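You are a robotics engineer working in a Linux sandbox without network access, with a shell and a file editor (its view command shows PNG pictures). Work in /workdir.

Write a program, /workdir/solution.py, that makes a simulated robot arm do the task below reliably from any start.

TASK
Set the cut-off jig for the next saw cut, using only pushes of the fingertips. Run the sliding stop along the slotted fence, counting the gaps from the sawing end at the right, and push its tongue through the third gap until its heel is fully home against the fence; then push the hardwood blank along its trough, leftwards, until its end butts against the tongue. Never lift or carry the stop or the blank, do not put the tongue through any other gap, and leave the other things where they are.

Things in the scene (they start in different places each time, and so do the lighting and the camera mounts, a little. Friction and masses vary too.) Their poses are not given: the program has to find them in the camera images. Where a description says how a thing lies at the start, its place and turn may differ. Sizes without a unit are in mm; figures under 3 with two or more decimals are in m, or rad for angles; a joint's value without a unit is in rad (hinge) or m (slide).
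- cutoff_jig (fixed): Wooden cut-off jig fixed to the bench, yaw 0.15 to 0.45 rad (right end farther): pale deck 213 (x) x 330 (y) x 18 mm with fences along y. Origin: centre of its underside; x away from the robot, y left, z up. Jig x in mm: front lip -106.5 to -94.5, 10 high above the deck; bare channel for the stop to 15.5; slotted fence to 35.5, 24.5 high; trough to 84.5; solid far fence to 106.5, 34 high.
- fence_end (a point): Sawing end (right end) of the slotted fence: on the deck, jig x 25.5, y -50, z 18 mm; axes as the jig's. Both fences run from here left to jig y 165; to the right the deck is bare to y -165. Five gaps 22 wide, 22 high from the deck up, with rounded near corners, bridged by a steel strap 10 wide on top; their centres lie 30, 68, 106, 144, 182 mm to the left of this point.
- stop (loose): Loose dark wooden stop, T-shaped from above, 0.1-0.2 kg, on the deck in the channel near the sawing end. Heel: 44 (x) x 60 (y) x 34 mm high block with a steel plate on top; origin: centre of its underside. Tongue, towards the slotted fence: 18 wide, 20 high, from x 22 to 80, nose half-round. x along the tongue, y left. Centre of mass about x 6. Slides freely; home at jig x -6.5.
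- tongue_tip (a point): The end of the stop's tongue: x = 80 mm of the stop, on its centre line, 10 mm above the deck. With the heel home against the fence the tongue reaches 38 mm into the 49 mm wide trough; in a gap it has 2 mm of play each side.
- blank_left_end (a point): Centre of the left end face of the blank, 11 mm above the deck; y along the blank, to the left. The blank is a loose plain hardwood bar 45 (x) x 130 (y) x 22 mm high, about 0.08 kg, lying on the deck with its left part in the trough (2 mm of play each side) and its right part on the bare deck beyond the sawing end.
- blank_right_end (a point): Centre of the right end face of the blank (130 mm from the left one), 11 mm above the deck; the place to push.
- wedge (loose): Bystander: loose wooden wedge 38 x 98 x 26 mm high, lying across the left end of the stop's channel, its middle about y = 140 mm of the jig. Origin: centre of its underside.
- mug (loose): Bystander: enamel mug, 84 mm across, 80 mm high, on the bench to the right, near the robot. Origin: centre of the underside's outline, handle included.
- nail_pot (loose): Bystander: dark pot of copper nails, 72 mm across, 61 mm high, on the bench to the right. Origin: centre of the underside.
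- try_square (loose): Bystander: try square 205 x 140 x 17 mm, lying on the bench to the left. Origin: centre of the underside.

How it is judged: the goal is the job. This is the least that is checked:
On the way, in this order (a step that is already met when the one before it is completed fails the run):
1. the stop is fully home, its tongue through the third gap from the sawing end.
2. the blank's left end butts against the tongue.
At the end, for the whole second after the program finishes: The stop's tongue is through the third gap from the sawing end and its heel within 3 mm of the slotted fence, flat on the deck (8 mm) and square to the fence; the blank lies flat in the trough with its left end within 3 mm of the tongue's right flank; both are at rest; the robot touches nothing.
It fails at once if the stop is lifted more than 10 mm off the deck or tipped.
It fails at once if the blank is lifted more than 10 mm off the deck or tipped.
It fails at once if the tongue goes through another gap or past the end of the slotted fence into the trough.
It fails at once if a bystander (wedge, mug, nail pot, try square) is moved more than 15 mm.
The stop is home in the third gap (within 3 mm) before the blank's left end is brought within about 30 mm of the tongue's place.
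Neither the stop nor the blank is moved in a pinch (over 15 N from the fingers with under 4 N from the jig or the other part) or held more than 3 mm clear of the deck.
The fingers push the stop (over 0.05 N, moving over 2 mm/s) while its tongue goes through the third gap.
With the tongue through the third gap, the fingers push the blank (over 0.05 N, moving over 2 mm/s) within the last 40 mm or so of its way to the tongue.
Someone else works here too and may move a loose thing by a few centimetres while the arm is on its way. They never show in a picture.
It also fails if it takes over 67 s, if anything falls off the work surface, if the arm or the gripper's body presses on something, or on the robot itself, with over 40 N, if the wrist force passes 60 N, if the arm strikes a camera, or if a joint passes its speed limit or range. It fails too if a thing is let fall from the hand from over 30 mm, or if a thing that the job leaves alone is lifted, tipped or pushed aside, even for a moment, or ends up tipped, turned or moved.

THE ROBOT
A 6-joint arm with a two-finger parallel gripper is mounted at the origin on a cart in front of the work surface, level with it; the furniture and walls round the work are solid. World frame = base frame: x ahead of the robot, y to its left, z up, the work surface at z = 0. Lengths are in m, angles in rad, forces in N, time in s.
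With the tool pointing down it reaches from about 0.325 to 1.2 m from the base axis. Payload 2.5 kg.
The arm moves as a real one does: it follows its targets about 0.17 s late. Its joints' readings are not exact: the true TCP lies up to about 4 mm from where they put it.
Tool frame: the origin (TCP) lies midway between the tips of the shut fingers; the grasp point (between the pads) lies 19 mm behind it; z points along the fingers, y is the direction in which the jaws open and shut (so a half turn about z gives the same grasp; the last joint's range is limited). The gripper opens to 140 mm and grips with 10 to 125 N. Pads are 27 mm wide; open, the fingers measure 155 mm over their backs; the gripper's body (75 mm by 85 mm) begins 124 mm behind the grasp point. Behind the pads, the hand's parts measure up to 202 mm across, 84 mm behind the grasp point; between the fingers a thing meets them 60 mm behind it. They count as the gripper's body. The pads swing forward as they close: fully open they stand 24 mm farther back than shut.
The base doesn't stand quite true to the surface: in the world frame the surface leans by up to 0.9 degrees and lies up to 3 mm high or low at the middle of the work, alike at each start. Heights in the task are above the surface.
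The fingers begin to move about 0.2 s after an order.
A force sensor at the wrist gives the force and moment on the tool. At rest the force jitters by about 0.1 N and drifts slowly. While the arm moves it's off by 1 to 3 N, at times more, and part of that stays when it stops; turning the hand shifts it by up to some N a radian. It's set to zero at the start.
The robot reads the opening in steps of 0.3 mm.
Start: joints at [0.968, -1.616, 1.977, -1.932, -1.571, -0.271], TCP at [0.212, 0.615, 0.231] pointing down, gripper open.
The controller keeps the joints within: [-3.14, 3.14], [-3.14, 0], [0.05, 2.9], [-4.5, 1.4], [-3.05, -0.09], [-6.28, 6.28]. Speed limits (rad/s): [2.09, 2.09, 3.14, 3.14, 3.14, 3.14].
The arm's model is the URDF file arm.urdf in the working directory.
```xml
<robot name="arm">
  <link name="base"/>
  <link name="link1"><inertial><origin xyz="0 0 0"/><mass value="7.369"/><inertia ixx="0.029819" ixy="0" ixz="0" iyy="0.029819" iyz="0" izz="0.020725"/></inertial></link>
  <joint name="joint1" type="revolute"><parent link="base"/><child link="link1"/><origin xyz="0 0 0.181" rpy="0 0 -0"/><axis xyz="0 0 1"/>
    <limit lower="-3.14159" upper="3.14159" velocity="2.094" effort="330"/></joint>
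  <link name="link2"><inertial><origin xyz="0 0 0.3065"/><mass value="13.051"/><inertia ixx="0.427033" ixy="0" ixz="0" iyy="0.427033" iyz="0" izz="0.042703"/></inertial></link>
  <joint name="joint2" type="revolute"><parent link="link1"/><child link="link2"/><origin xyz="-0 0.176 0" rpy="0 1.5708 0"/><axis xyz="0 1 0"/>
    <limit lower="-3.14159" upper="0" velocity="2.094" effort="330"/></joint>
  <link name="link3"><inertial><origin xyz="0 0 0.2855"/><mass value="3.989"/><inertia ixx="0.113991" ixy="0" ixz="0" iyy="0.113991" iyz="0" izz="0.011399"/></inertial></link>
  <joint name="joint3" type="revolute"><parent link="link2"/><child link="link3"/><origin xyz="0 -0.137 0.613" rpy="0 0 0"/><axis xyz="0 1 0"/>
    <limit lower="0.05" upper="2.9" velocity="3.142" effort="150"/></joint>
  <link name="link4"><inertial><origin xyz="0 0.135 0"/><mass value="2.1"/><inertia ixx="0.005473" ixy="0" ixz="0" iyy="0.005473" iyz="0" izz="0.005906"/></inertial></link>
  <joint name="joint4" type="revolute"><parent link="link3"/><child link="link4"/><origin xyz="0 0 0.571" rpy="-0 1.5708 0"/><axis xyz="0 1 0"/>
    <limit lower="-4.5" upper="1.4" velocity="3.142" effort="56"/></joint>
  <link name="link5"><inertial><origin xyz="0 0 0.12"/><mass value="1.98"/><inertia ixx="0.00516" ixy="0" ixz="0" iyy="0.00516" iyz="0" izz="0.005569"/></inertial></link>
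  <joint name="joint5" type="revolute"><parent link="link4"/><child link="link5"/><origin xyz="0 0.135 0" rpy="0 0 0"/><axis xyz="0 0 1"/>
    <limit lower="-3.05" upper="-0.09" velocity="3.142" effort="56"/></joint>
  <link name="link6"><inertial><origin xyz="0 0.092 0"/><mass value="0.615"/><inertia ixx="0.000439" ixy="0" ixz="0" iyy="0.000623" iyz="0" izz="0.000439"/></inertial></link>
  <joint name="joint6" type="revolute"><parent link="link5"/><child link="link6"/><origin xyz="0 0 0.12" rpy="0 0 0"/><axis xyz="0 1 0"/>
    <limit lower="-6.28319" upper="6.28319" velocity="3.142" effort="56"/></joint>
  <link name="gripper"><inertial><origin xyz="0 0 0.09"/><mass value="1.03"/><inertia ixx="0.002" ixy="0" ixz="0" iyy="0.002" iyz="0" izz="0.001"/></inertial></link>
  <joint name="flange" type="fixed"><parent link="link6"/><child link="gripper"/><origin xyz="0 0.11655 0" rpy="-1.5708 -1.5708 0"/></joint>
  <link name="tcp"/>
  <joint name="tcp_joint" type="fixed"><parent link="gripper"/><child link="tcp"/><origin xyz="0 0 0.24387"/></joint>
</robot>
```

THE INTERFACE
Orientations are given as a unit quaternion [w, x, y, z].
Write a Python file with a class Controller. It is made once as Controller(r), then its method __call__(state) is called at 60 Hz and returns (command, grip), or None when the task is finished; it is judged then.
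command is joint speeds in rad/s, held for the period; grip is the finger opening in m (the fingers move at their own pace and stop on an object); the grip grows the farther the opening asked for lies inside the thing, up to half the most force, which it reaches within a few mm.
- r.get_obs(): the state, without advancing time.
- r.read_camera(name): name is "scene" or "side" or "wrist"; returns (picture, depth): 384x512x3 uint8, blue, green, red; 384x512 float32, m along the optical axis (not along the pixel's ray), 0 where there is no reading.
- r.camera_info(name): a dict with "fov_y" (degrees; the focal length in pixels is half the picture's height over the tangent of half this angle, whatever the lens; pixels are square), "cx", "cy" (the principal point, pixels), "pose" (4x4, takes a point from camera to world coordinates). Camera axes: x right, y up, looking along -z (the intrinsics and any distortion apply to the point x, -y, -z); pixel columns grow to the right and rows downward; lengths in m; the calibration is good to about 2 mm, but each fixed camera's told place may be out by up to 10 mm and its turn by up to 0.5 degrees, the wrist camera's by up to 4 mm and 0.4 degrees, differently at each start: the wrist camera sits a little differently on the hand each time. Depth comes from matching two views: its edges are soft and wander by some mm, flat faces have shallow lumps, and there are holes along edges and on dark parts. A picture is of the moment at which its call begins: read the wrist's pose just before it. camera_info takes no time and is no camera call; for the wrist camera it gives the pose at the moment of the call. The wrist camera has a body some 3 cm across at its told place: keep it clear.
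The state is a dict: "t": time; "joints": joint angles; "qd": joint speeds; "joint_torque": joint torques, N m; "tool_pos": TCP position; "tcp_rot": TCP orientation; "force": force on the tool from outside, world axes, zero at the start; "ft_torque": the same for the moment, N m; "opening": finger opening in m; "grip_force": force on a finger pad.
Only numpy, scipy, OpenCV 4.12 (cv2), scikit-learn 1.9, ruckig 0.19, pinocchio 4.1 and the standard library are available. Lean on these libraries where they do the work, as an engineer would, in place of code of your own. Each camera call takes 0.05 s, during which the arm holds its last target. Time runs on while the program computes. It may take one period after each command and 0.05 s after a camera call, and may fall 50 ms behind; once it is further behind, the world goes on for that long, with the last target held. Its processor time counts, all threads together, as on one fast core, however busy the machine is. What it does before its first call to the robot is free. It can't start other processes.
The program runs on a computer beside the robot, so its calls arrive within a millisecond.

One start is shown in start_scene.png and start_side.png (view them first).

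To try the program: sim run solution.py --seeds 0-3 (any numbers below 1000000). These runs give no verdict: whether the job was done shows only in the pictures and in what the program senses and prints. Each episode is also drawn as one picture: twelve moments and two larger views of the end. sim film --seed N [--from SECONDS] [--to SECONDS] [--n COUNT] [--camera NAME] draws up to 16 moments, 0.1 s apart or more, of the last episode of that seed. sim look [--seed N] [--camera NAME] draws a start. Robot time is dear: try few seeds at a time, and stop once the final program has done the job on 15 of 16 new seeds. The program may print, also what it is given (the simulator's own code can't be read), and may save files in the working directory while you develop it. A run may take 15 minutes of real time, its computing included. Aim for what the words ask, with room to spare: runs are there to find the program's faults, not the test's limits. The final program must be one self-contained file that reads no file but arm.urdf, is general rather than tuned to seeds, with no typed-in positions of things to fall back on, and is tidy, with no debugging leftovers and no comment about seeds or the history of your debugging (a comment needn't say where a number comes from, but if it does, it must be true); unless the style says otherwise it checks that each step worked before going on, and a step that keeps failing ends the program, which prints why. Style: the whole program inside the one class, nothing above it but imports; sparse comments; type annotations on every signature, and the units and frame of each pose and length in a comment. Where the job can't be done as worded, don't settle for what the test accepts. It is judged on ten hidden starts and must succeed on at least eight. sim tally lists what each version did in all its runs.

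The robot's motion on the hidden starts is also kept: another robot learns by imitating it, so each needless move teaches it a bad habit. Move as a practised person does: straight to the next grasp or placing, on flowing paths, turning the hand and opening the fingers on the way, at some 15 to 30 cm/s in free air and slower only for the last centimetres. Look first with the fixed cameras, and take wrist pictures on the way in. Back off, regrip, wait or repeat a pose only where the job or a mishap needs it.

View /workdir/start_scene.png

View /workdir/start_side.png

```bash
cd /workdir; ls -la; sim --help; sim run --help; sim look --help; nproc
```

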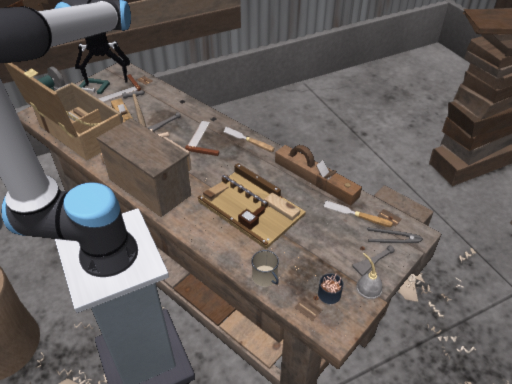

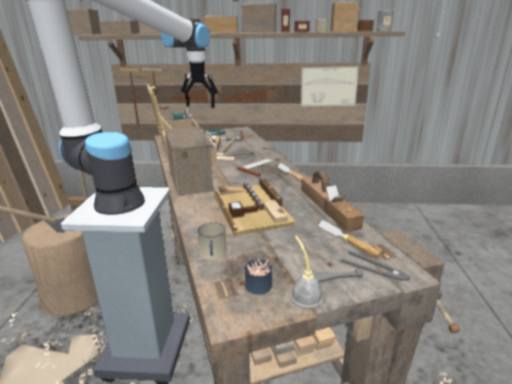

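```text
total 580
drwxr-xr-x  3 agent agent   4096 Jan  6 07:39 .
drwxr-xr-x 23 root  root    4096 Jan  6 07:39 ..
-rw-r--r--  1 agent agent   2862 Jan  1  1970 arm.urdf
drwxr-xr-x  2 agent agent   4096 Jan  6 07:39 pics
-rw-r--r--  1 agent agent 291547 Jan  1  1970 start_scene.png
-rw-r--r--  1 agent agent 281644 Jan  1  1970 start_side.png
usage: sim [-h] {run,look,film,tally} ...

positional arguments:
  {run,look,film,tally}

options:
  -h, --help            show this help message and exit
usage: sim run [-h] [--seeds SEEDS] [--film] program

positional arguments:
  program

options:
  -h, --help     show this help message and exit
  --seeds SEEDS
  --film
usage: sim look [-h] [--seed SEED] [--camera CAMERA]

options:
  -h, --help       show this help message and exit
  --seed SEED
  --camera CAMERA
4
```

```bash
cd /workdir; mkdir -p dev; cat > dev/probe.py <<'E'
import numpy as np, pickle, time, os
class Controller:
    def __init__(s, r): s.r=r
    def __call__(s, st):
        d={'st':st}
        for n in ['scene','side','wrist']:
            d[n]=(s.r.camera_info(n),)+tuple(s.r.read_camera(n))
            print(n,d[n][0])
        print(st)
        k=len([f for f in os.listdir('/workdir/dev') if f.startswith('p_')])
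        pickle.dump(d,open(f'/workdir/dev/p_{k}.pkl','wb'))
        return None
E
sim run dev/probe.py --seeds 0; ls pics dev; sim look --seed 1; sim tally
```

```text
seed 0: ran (1.45 s)
  peaks (forces smoothed over 0.04 s; joint_speed as a share of its limit): {'wrist_N': 0.05, 'joint_speed': 0.0}
  printed:
    scene {'fov_y': 41.91172624588618, 'cx': 255.5598636655429, 'cy': 193.6558447088166, 'pose': array([[ 0.88750903,  0.34646292, -0.30379462, -0.01980634],
           [-0.45945557,  0.61522999, -0.64061896, -1.16457128],
           [-0.03504716,  0.70813524,  0.70520648,  1.29973257],
           [ 0.        ,  0.        ,  0.        ,  1.        ]])}
    side {'fov_y': 55.46270899909263, 'cx': 255.43199266632158, 'cy': 190.17383336299542, 'pose': array([[ 0.99702791,  0.00276593,  0.07699159,  0.62477837],
           [ 0.06876318,  0.41870868, -0.90551348, -1.21388213],
           [-0.03474163,  0.9081164 ,  0.41727404,  0.59731231],
           [ 0.        ,  0.        ,  0.        ,  1.        ]])}
    wrist {'fov_y': 71.90693143745548, 'cx': 259.01323633745625, 'cy': 190.722195122681, 'pose': array([[ 9.45361983e-01,  3.19335451e-01,  6.56931610e-02,
             2.25075909e-01],
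           [-3.26022567e-01,  9.25917764e-01,  1.90750048e-01,
             6.80238497e-01],
           [ 8.67876715e-05, -2.01745296e-01,  9.79438016e-01,
             4.55311996e-01],
           [ 0.00000000e+00,  0.00000000e+00,  0.00000000e+00,
             1.00000000e+00]])}
    {'t': 0.0, 'joints': array([ 0.96799567, -1.61630225,  1.97740799, -1.93189844, -1.57079901,
           -0.27101114]), 'qd': array([ 1.26653801e-03, -6.01808547e-04, -1.88400270e-03, -1.21935377e-03,
           -1.70781969e-03, -1.28671340e-05]), 'joint_torque': array([-5.93578859e-01, -3.96810353e+01, -4.47784272e+01, -4.29008955e+00,
           -1.09056255e-02,  7.07829775e-03]), 'tool_pos': array([0.21174292, 0.61455404, 0.23120961]), 'tcp_rot': array([ 1.87911170e-06,  8.14166895e-01,  5.80630922e-01, -1.24369932e-06]), 'force': array([0., 0., 0.]), 'ft_torque': array([-3.89479293e-05, -5.48009808e-04,  3.31496832e-04]), 'grip_force': 0.0, 'opening': 0.139938}
1 run
dev:
p_0.pkl
probe.py

pics:
picture: /workdir/pics/look_1.png
version 1, dev/probe.py: 1 runs, on seeds 0; peak wrist force 0 N, highest fall 0 mm, largest shift of a thing to be left alone 0 mm
The program as it stands hasn't run.
```

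View /workdir/pics/look_1.png

```bash
cd /workdir; cat > dev/v.py <<'E'
import pickle,numpy as np,cv2,sys
d=pickle.load(open('dev/p_0.pkl','rb'))
def cloud(info,dep):
    f=192/np.tan(np.radians(info['fov_y'])/2)
    v,u=np.mgrid[:384,:512]
    P=np.stack([(u-info['cx'])/f*dep,-(v-info['cy'])/f*dep,-dep],-1)
    return P@info['pose'][:3,:3].T+info['pose'][:3,3]
rows=[]
for n,(x0,y0) in [('scene',(180,140)),('side',(185,140))]:
    info,im,dep=d[n];P=cloud(info,dep)
    h=cv2.applyColorMap(np.clip((P[...,2]+.02)/.09*255,0,255).astype('u1'),cv2.COLORMAP_JET);h[dep==0]=0
    rows.append(np.hstack([cv2.resize(a[y0:y0+120,x0:x0+140],None,fx=5,fy=5,interpolation=cv2.INTER_CUBIC) for a in (im,h)]))
cv2.imwrite('dev/a.png',np.vstack(rows))
rows=[]
for n in ['scene','side']:
    info,im,dep=d[n];P=cloud(info,dep)[dep>0];c=im[dep>0]
    o=np.argsort(P[:,2]);P=P[o];c=c[o]
    m=(P[:,2]<.3)&(P[:,2]>-.05);P=P[m];c=c[m]
    A=np.zeros((600,800,3),'u1');B=A.copy()
    h=cv2.applyColorMap(np.clip((P[:,2]+.02)/.3*255,0,255).astype('u1')[:,None],cv2.COLORMAP_JET)[:,0]
    for p,k,hh in zip(P,c,h):
        q=(int(400-p[1]*400),int(550-p[0]*400));cv2.circle(A,q,1,k.tolist(),-1);cv2.circle(B,q,1,hh.tolist(),-1)
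    rows.append(np.hstack([A,B]))
cv2.imwrite('dev/b.png',np.vstack(rows))
cv2.imwrite('dev/c.png',d['wrist'][1])
E
python3 dev/v.py
```

View /workdir/dev/a.png

View /workdir/dev/b.png

View /workdir/dev/c.png

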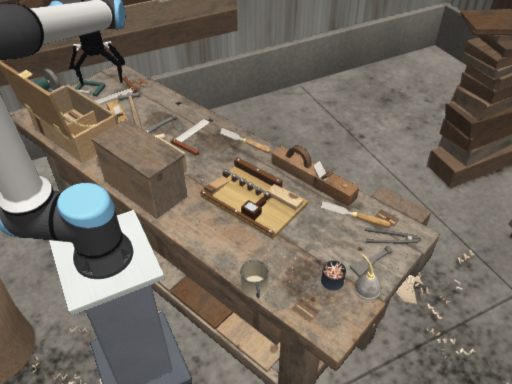

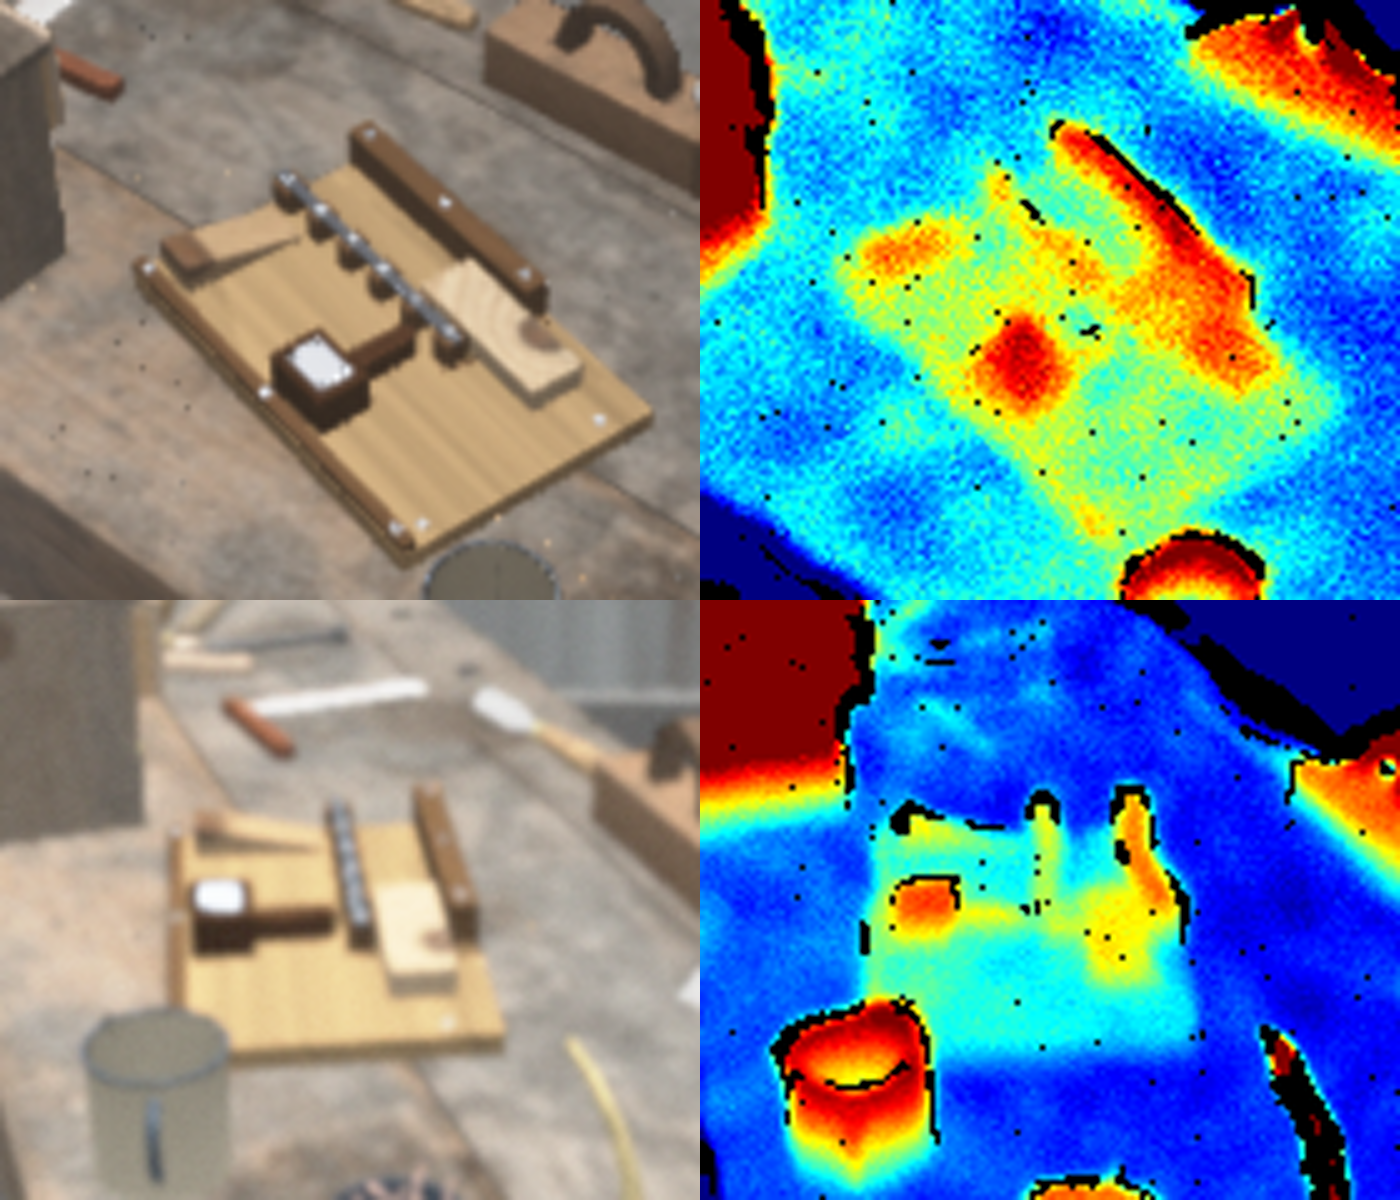

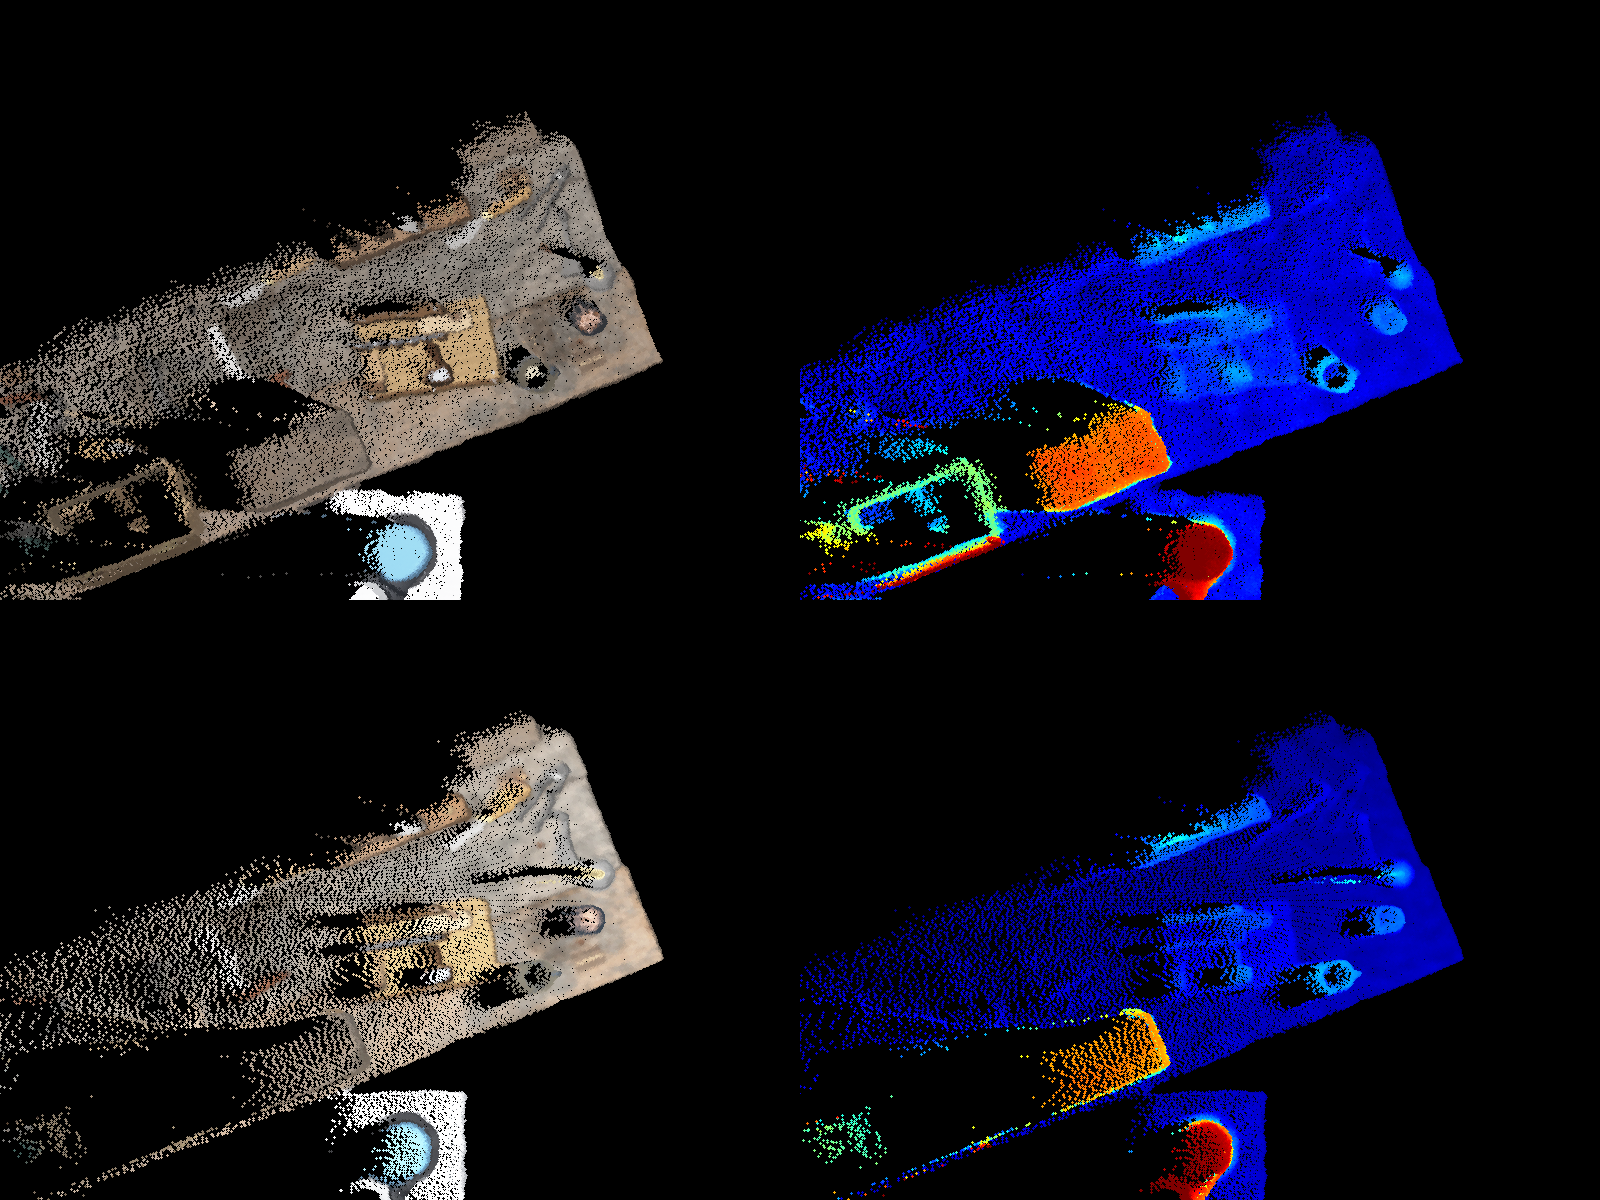

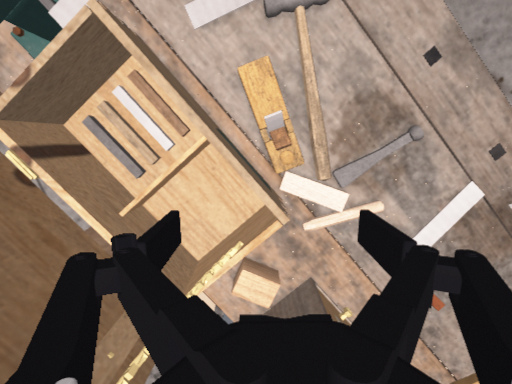

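```bash
cd /workdir; cat > dev/coarse.py <<'E'
import numpy as np,cv2
def cloud(info,dep):
    f=192/np.tan(np.radians(info['fov_y'])/2)
    v,u=np.mgrid[:384,:512]
    P=np.stack([(u-info['cx'])/f*dep,-(v-info['cy'])/f*dep,-dep],-1)
    return P@info['pose'][:3,:3].T+info['pose'][:3,3]
def coarse(views):
    c=.005;n=(160,240);o=np.array([.2,-.6])
    S=np.zeros(n);Y=np.zeros(n);N=np.zeros(n)
    for info,im,dep in views:
        P=cloud(info,dep);ij=np.floor((P[...,:2]-o)/c).astype(int)
        m=(dep>0)&(P[...,2]>-.03)&(ij>=0).all(-1)&(ij<n).all(-1)
        k=ij[m]@[n[1],1];f=im[m].astype(float)
        N+=np.bincount(k,minlength=N.size).reshape(n);S+=np.bincount(k,np.minimum(P[m][:,2],.06),N.size).reshape(n)
        Y+=np.bincount(k,(f[:,1]-f[:,0])/(f.sum(1)+30),N.size).reshape(n)
    g=lambda a:cv2.GaussianBlur(a,(0,0),1)
    H=(g(S)/(g(N)+1e-3)).astype('f4');Y=(g(Y)/(g(N)+1e-3)).astype('f4')
    a,b=np.mgrid[-32:33,-42:43]*c
    best=[]
    for yaw in np.arange(.1,.51,.025):
        x=a*np.cos(yaw)+b*np.sin(yaw);y=-a*np.sin(yaw)+b*np.cos(yaw)
        deck=((abs(x)<.1065)&(abs(y)<.165)).astype('f4')
        T=.018*deck+deck*(y>-.05)*(.034*(x>.0845)+.015*(abs(x-.0255)<.01))
        s=cv2.matchTemplate(H,g(T.astype('f4')),cv2.TM_CCOEFF_NORMED)+cv2.matchTemplate(Y,g(deck),cv2.TM_CCOEFF_NORMED)
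        i,j=np.unravel_index(s.argmax(),s.shape)
        best.append((s.max(),o[0]+(i+32.5)*c,o[1]+(j+42.5)*c,yaw))
    return max(best)
if __name__=='__main__':
    import pickle,time
    d=pickle.load(open('dev/p_0.pkl','rb'));t=time.time();print(coarse([d['scene'],d['side']]),time.time()-t)
E
python3 dev/coarse.py
cat dev/coarse.py | sed '/__main__/,$d' > dev/probe2.py
cat >> dev/probe2.py <<'E'
import pinocchio as pin,pickle,os
from scipy.interpolate import CubicSpline
class Controller:
    def __init__(s,r):
        s.r=r;s.m=pin.buildModelFromUrdf('arm.urdf');s.d=s.m.createData();s.f=s.m.getFrameId('tcp');s.g=s.run();s.log=[];s.pics=[]
    def __call__(s,st):
        s.st=st;return next(s.g,None)
    def ik(s,p,yaw):
        R=np.array([[np.cos(yaw),np.sin(yaw),0],[np.sin(yaw),-np.cos(yaw),0],[0,0,-1]]);q=s.q.copy()
        for _ in range(3):
            pin.framesForwardKinematics(s.m,s.d,q);M=s.d.oMf[s.f]
            e=np.r_[p-M.translation,pin.log3(R@M.rotation.T)]
            q+=np.linalg.solve(pin.computeFrameJacobian(s.m,s.d,q,s.f,pin.LOCAL_WORLD_ALIGNED),e)
        return q
    def pic(s,n='wrist'):
        st=s.r.get_obs();s.pics.append((n,st,(s.r.camera_info(n),)+tuple(s.r.read_camera(n))));return s.pics[-1][2]
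    def go(s,W,T,grip,shots=()):
        W=np.array(W);u=np.r_[0,np.cumsum(np.linalg.norm(np.diff(W[:,:3],axis=0),axis=1))];sp=CubicSpline(u/u[-1],W,bc_type='natural')
        t0=s.r.get_obs()['t'];shots=list(shots)
        while True:
            t=s.r.get_obs()['t']-t0
            if shots and t>shots[0]: shots.pop(0);s.pic();t=s.r.get_obs()['t']-t0
            if t>T+.5:break
            a=min(1,(t+1/60)/T);w=sp(a*a*(3-2*a));q=s.ik(w[:3],w[3]);v=np.clip((q-s.q)*60,-1.9,1.9);s.q=s.q+v/60
            s.log.append((s.r.get_obs(),s.q.copy()));yield v,grip
        s.pic()
    def run(s):
        s.q=s.st['joints'].copy();s.pic()
        sc,x,y,yaw=coarse([s.pic('scene'),s.pic('side')]);print(sc,x,y,yaw,s.r.get_obs()['t'])
        J=lambda a,b,z:[x+a*np.cos(yaw)-b*np.sin(yaw),y+a*np.sin(yaw)+b*np.cos(yaw),z,yaw]
        yield from s.go([[*s.st['tool_pos'],1.239],[.45,.42,.28,.9],[.56,.12,.25,.45],J(-.06,-.07,.09)],4.5,0.,(1,2,2.5,3,3.5,4))
        yield from s.go([J(-.06,-.07,.09),J(-.11,.056,.07)],1.2,.03)
        yield from s.go([J(-.11,.056,.07),J(.06,-.15,.07)],1.6,0.)
        s.pic('side');s.pic('scene')
        k=len([f for f in os.listdir('/workdir/dev') if f.startswith('q_')])
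        pickle.dump((s.pics,s.log,(x,y,yaw)),open(f'/workdir/dev/q_{k}.pkl','wb'))
E
sim run dev/probe2.py --seeds 1
```

```text
(np.float32(1.5918927), np.float64(0.5025), np.float64(-0.0625), np.float64(0.125)) 0.09930849075317383
seed 1: stopped at 3.93 s: the arm or the gripper's body pressed on something with over 40 N (arm upper on nail_cabinet_c0) (3.93 s, 0.07 s of it while the program computed)
  peaks (forces smoothed over 0.04 s; joint_speed as a share of its limit): {'wrist_N': 2.81, 'joint_speed': 0.26}
  printed:
    1.5437186 0.5625 0.012500000000000067 0.3749999999999999 0.2167
seed 1 drawn, picture: /workdir/pics/film_2_1.png
1 run
```

View /workdir/pics/film_2_1.png

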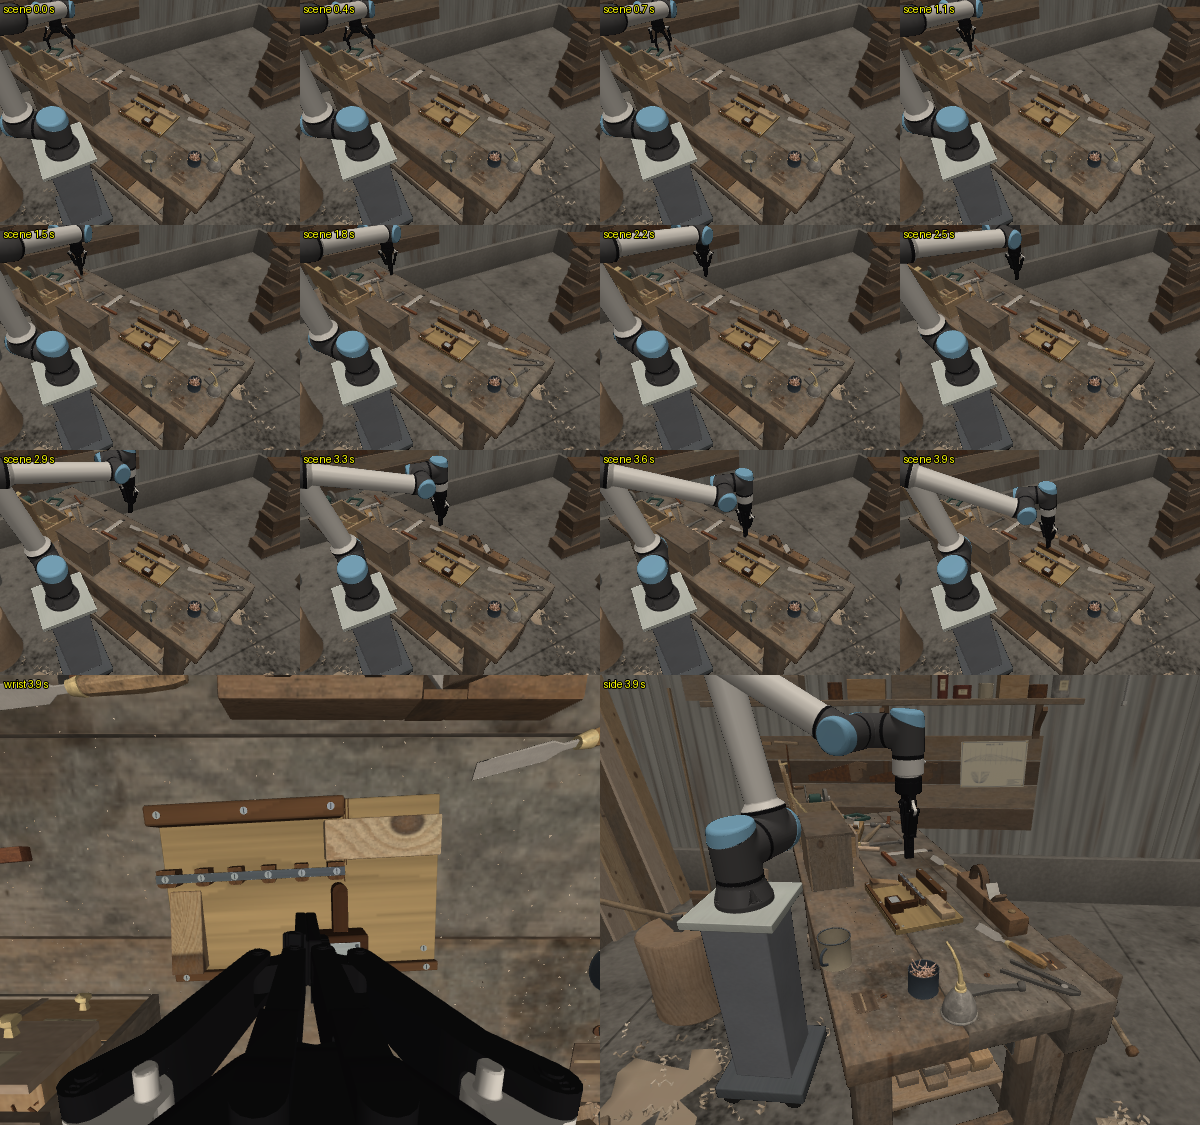

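```bash
cd /workdir; cat > dev/t.py <<'E'
import sys;sys.path.insert(0,'dev')
from probe2 import *
c=Controller(None);c.q=np.array([0.968, -1.616, 1.977, -1.932, -1.571, -0.271])
x,y,yaw=.5625,.0125,.375
J=lambda a,b,z:[x+a*np.cos(yaw)-b*np.sin(yaw),y+a*np.sin(yaw)+b*np.cos(yaw),z,yaw]
W=np.array([[.212,.615,.231,1.239],[.45,.42,.28,.9],[.56,.12,.25,.45],J(-.06,-.07,.09)])
u=np.r_[0,np.cumsum(np.linalg.norm(np.diff(W[:,:3],axis=0),axis=1))];sp=CubicSpline(u/u[-1],W,bc_type='natural')
for t in np.arange(0,4.5,.1):
    a=t/4.5;w=sp(a*a*(3-2*a));c.q=c.ik(w[:3],w[3])
    if t>3:print(round(t+.22+.17,2),w.round(3),c.q.round(3))
d=pickle.load(open('dev/p_0.pkl','rb'))
import matplotlib;matplotlib.use('Agg');import matplotlib.pyplot as plt
f,ax=plt.subplots(1,2,figsize=(16,9))
for a,n in zip(ax,['scene','side']):
    P=cloud(d[n][0],d[n][2])[d[n][2]>0];P=P[(P[:,2]>.06)&(P[:,2]<.3)]
    s=a.scatter(P[:,0],P[:,1],c=P[:,2],s=3,cmap='jet');a.set_xlim(-.3,.5);a.set_ylim(-.2,.6);a.set_aspect(1);a.grid()
plt.colorbar(s);plt.savefig('dev/a.png')
E
python3 dev/t.py; sim film --seed 1 --from 3.5 --to 3.93 --n 4 --camera side
```

```text
3.49 [0.56  0.078 0.227 0.415] [-0.175 -1.765  2.114 -1.92  -1.571 -0.59 ]
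3.59 [0.559 0.058 0.213 0.403] [-0.212 -1.762  2.137 -1.946 -1.571 -0.615]
3.69 [0.557 0.039 0.199 0.394] [-0.247 -1.759  2.161 -1.973 -1.571 -0.64 ]
3.79 [0.555 0.022 0.185 0.387] [-0.279 -1.754  2.185 -2.002 -1.571 -0.667]
3.89 [0.552 0.006 0.171 0.383] [-0.31  -1.748  2.207 -2.03  -1.571 -0.693]
3.99 [ 0.549 -0.009  0.157  0.38 ] [-0.338 -1.741  2.229 -2.059 -1.571 -0.718]
4.09 [ 0.546 -0.022  0.144  0.378] [-0.364 -1.733  2.248 -2.086 -1.571 -0.742]
4.19 [ 0.543 -0.034  0.133  0.377] [-0.387 -1.725  2.265 -2.111 -1.571 -0.764]
4.29 [ 0.54  -0.044  0.122  0.376] [-0.408 -1.717  2.28  -2.135 -1.571 -0.784]
4.39 [ 0.538 -0.053  0.113  0.376] [-0.426 -1.709  2.293 -2.156 -1.571 -0.801]
4.49 [ 0.536 -0.061  0.105  0.375] [-0.441 -1.701  2.304 -2.174 -1.571 -0.816]
4.59 [ 0.534 -0.067  0.098  0.375] [-0.453 -1.695  2.312 -2.188 -1.571 -0.828]
4.69 [ 0.533 -0.071  0.094  0.375] [-0.462 -1.69   2.318 -2.199 -1.571 -0.837]
4.79 [ 0.533 -0.074  0.091  0.375] [-0.467 -1.687  2.322 -2.205 -1.571 -0.842]
picture: /workdir/pics/part_0_1.png
Traceback (most recent call last):
  File "/workdir/dev/t.py", line 12, in <module>
    import matplotlib;matplotlib.use('Agg');import matplotlib.pyplot as plt
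    ^^^^^^^^^^^^^^^^^
ModuleNotFoundError: No module named 'matplotlib'
```

```bash
cd /workdir; cat > dev/t.py <<'E'
import sys;sys.path.insert(0,'dev')
from probe2 import *
d=pickle.load(open('dev/p_0.pkl','rb'))
out=[]
for n in ['scene','side']:
    P=cloud(d[n][0],d[n][2])[d[n][2]>0];P=P[(P[:,2]>.06)&(P[:,2]<.3)];P=P[np.argsort(P[:,2])]
    A=np.full((800,800,3),255,'u1');px=lambda p:(int(600-p[1]*1000),int(500-p[0]*1000))
    for g in range(0,800,100): A[g]=200;A[:,g]=200
    h=cv2.applyColorMap(((P[:,2]-.06)/.24*255).astype('u1')[:,None],cv2.COLORMAP_JET)[:,0]
    for p,k in zip(P,h): cv2.circle(A,px(p),1,k.tolist(),-1)
    cv2.circle(A,px((0,0)),4,(0,0,0),-1);out.append(A)
    m=(P[:,0]>.2)&(P[:,0]<.28)&(P[:,1]>.2)&(P[:,1]<.3);print(np.median(P[m,2]))
cv2.imwrite('dev/a.png',np.hstack(out))
E
python3 dev/t.py
```

View /workdir/dev/a.png

View /workdir/pics/part_0_1.png

```text
0.21284554527967714
0.20053487207194626
```

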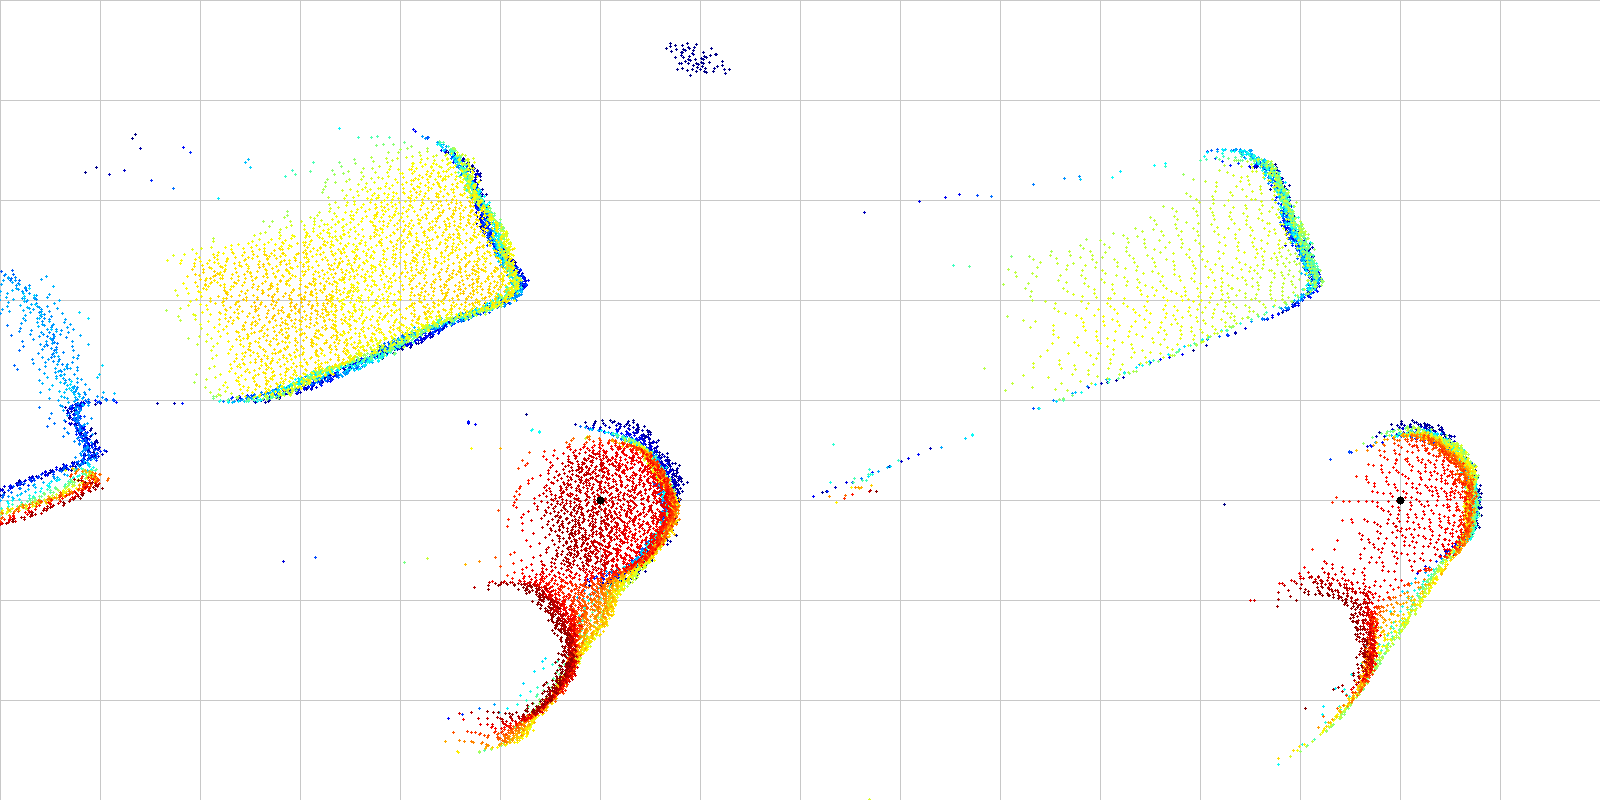

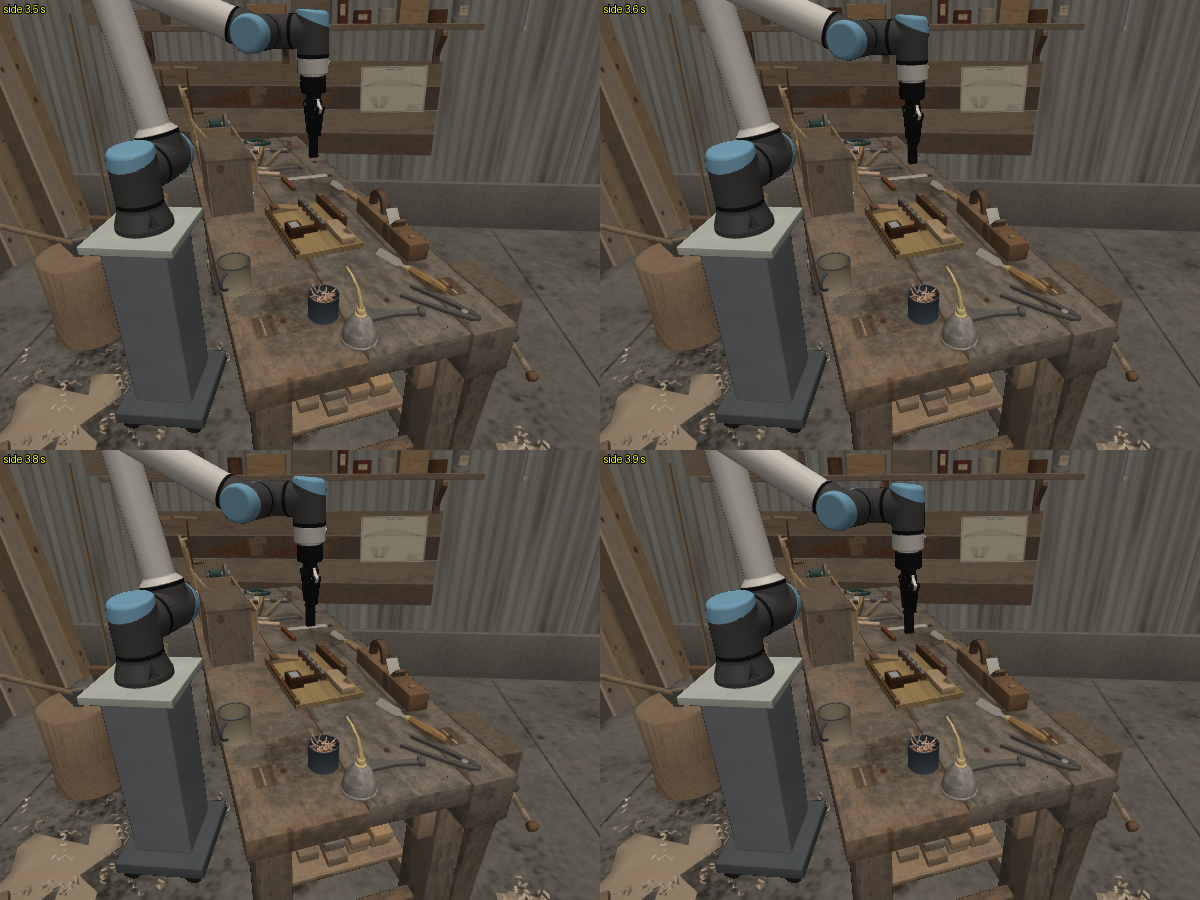

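```bash
cd /workdir; sed -i '/print(/d' dev/probe.py; sim run dev/probe.py --seeds 1-11 | grep -c ran; cat > dev/t.py <<'E'
import sys;sys.path.insert(0,'dev')
from probe2 import *
tiles=[]
for k in range(12):
    d=pickle.load(open(f'dev/p_{k}.pkl','rb'))
    sc,x,y,yaw=coarse([d['scene'],d['side']])
    o=[]
    for n in ['scene','side']:
        P=cloud(d[n][0],d[n][2])[d[n][2]>0]
        a=P[:,:2]@[np.cos(.35),np.sin(.35)];b=P[:,:2]@[-np.sin(.35),np.cos(.35)];z=P[:,2]
        m=(z>.05)&(z<.17)&(a>.17)&(a<.25)&(b>.05)&(b<.28)
        o+=[np.median(a[m]) if m.any() else 0]
        m=(z>.05)&(z<.17)&(a>.25)&(a<.33)&(b>-.05)&(b<.06);o+=[np.median(b[m])]
        m=(z>.15)&(a>.25)&(a<.33)&(b>.05)&(b<.2)&(z<.3);o+=[np.median(z[m])]
        m=(z>.05)&(z<.17)&(a>.25)&(a<.43)&(b>-.05)&(b<.06);o+=[np.percentile(a[m],98)]
    print(k,np.round([sc,x,y,yaw],3),np.round(o,3))
    info,im,_=d['scene'];f=192/np.tan(np.radians(info['fov_y'])/2)
    a,b=np.mgrid[.15:-.15:-.001,.22:-.22:-.001]
    P=np.stack([x+a*np.cos(yaw)-b*np.sin(yaw),y+a*np.sin(yaw)+b*np.cos(yaw),a*0+.03],-1)
    C=(P-info['pose'][:3,3])@info['pose'][:3,:3]
    tiles.append(cv2.remap(im,(info['cx']+f*C[...,0]/-C[...,2]).astype('f4'),(info['cy']-f*C[...,1]/-C[...,2]).astype('f4'),cv2.INTER_CUBIC))
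cv2.imwrite('dev/a.png',np.vstack([np.hstack(tiles[i:i+3]) for i in range(0,12,3)]))
E
python3 dev/t.py
```

View /workdir/dev/a.png

```text
11
0 [ 1.592  0.502 -0.062  0.125] [0.213 0.009 0.214 0.387 0.215 0.006 0.203 0.382]
1 [1.469 0.572 0.038 0.275] [ 0.219  0.004  0.193  0.393  0.224 -0.     0.19   0.393]
2 [1.426 0.582 0.038 0.15 ] [ 0.219  0.021  0.205  0.39   0.222 -0.001  0.206  0.39 ]
3 [1.53  0.562 0.013 0.375] [0.223 0.008 0.198 0.407 0.221 0.    0.194 0.388]
4 [ 1.476  0.548 -0.097  0.15 ] [0.206 0.006 0.206 0.384 0.21  0.003 0.202 0.381]
5 [ 1.623  0.552 -0.017  0.2  ] [ 0.21   0.004  0.193  0.398  0.211 -0.     0.207  0.378]
6 [1.474 0.578 0.073 0.15 ] [0.219 0.005 0.202 0.39  0.21  0.008 0.207 0.376]
7 [ 1.572  0.508 -0.062  0.225] [0.218 0.015 0.208 0.392 0.227 0.017 0.2   0.396]
8 [ 1.506  0.483 -0.073  0.35 ] [ 0.224 -0.017  0.201  0.403  0.215  0.004  0.201  0.387]
9 [ 1.557  0.522 -0.022  0.325] [0.211 0.003 0.221 0.396 0.207 0.013 0.203 0.375]
10 [ 1.623  0.582 -0.092  0.15 ] [0.229 0.008 0.21  0.41  0.218 0.015 0.211 0.385]
11 [1.644 0.518 0.008 0.125] [0.203 0.007 0.198 0.39  0.215 0.003 0.207 0.387]
```

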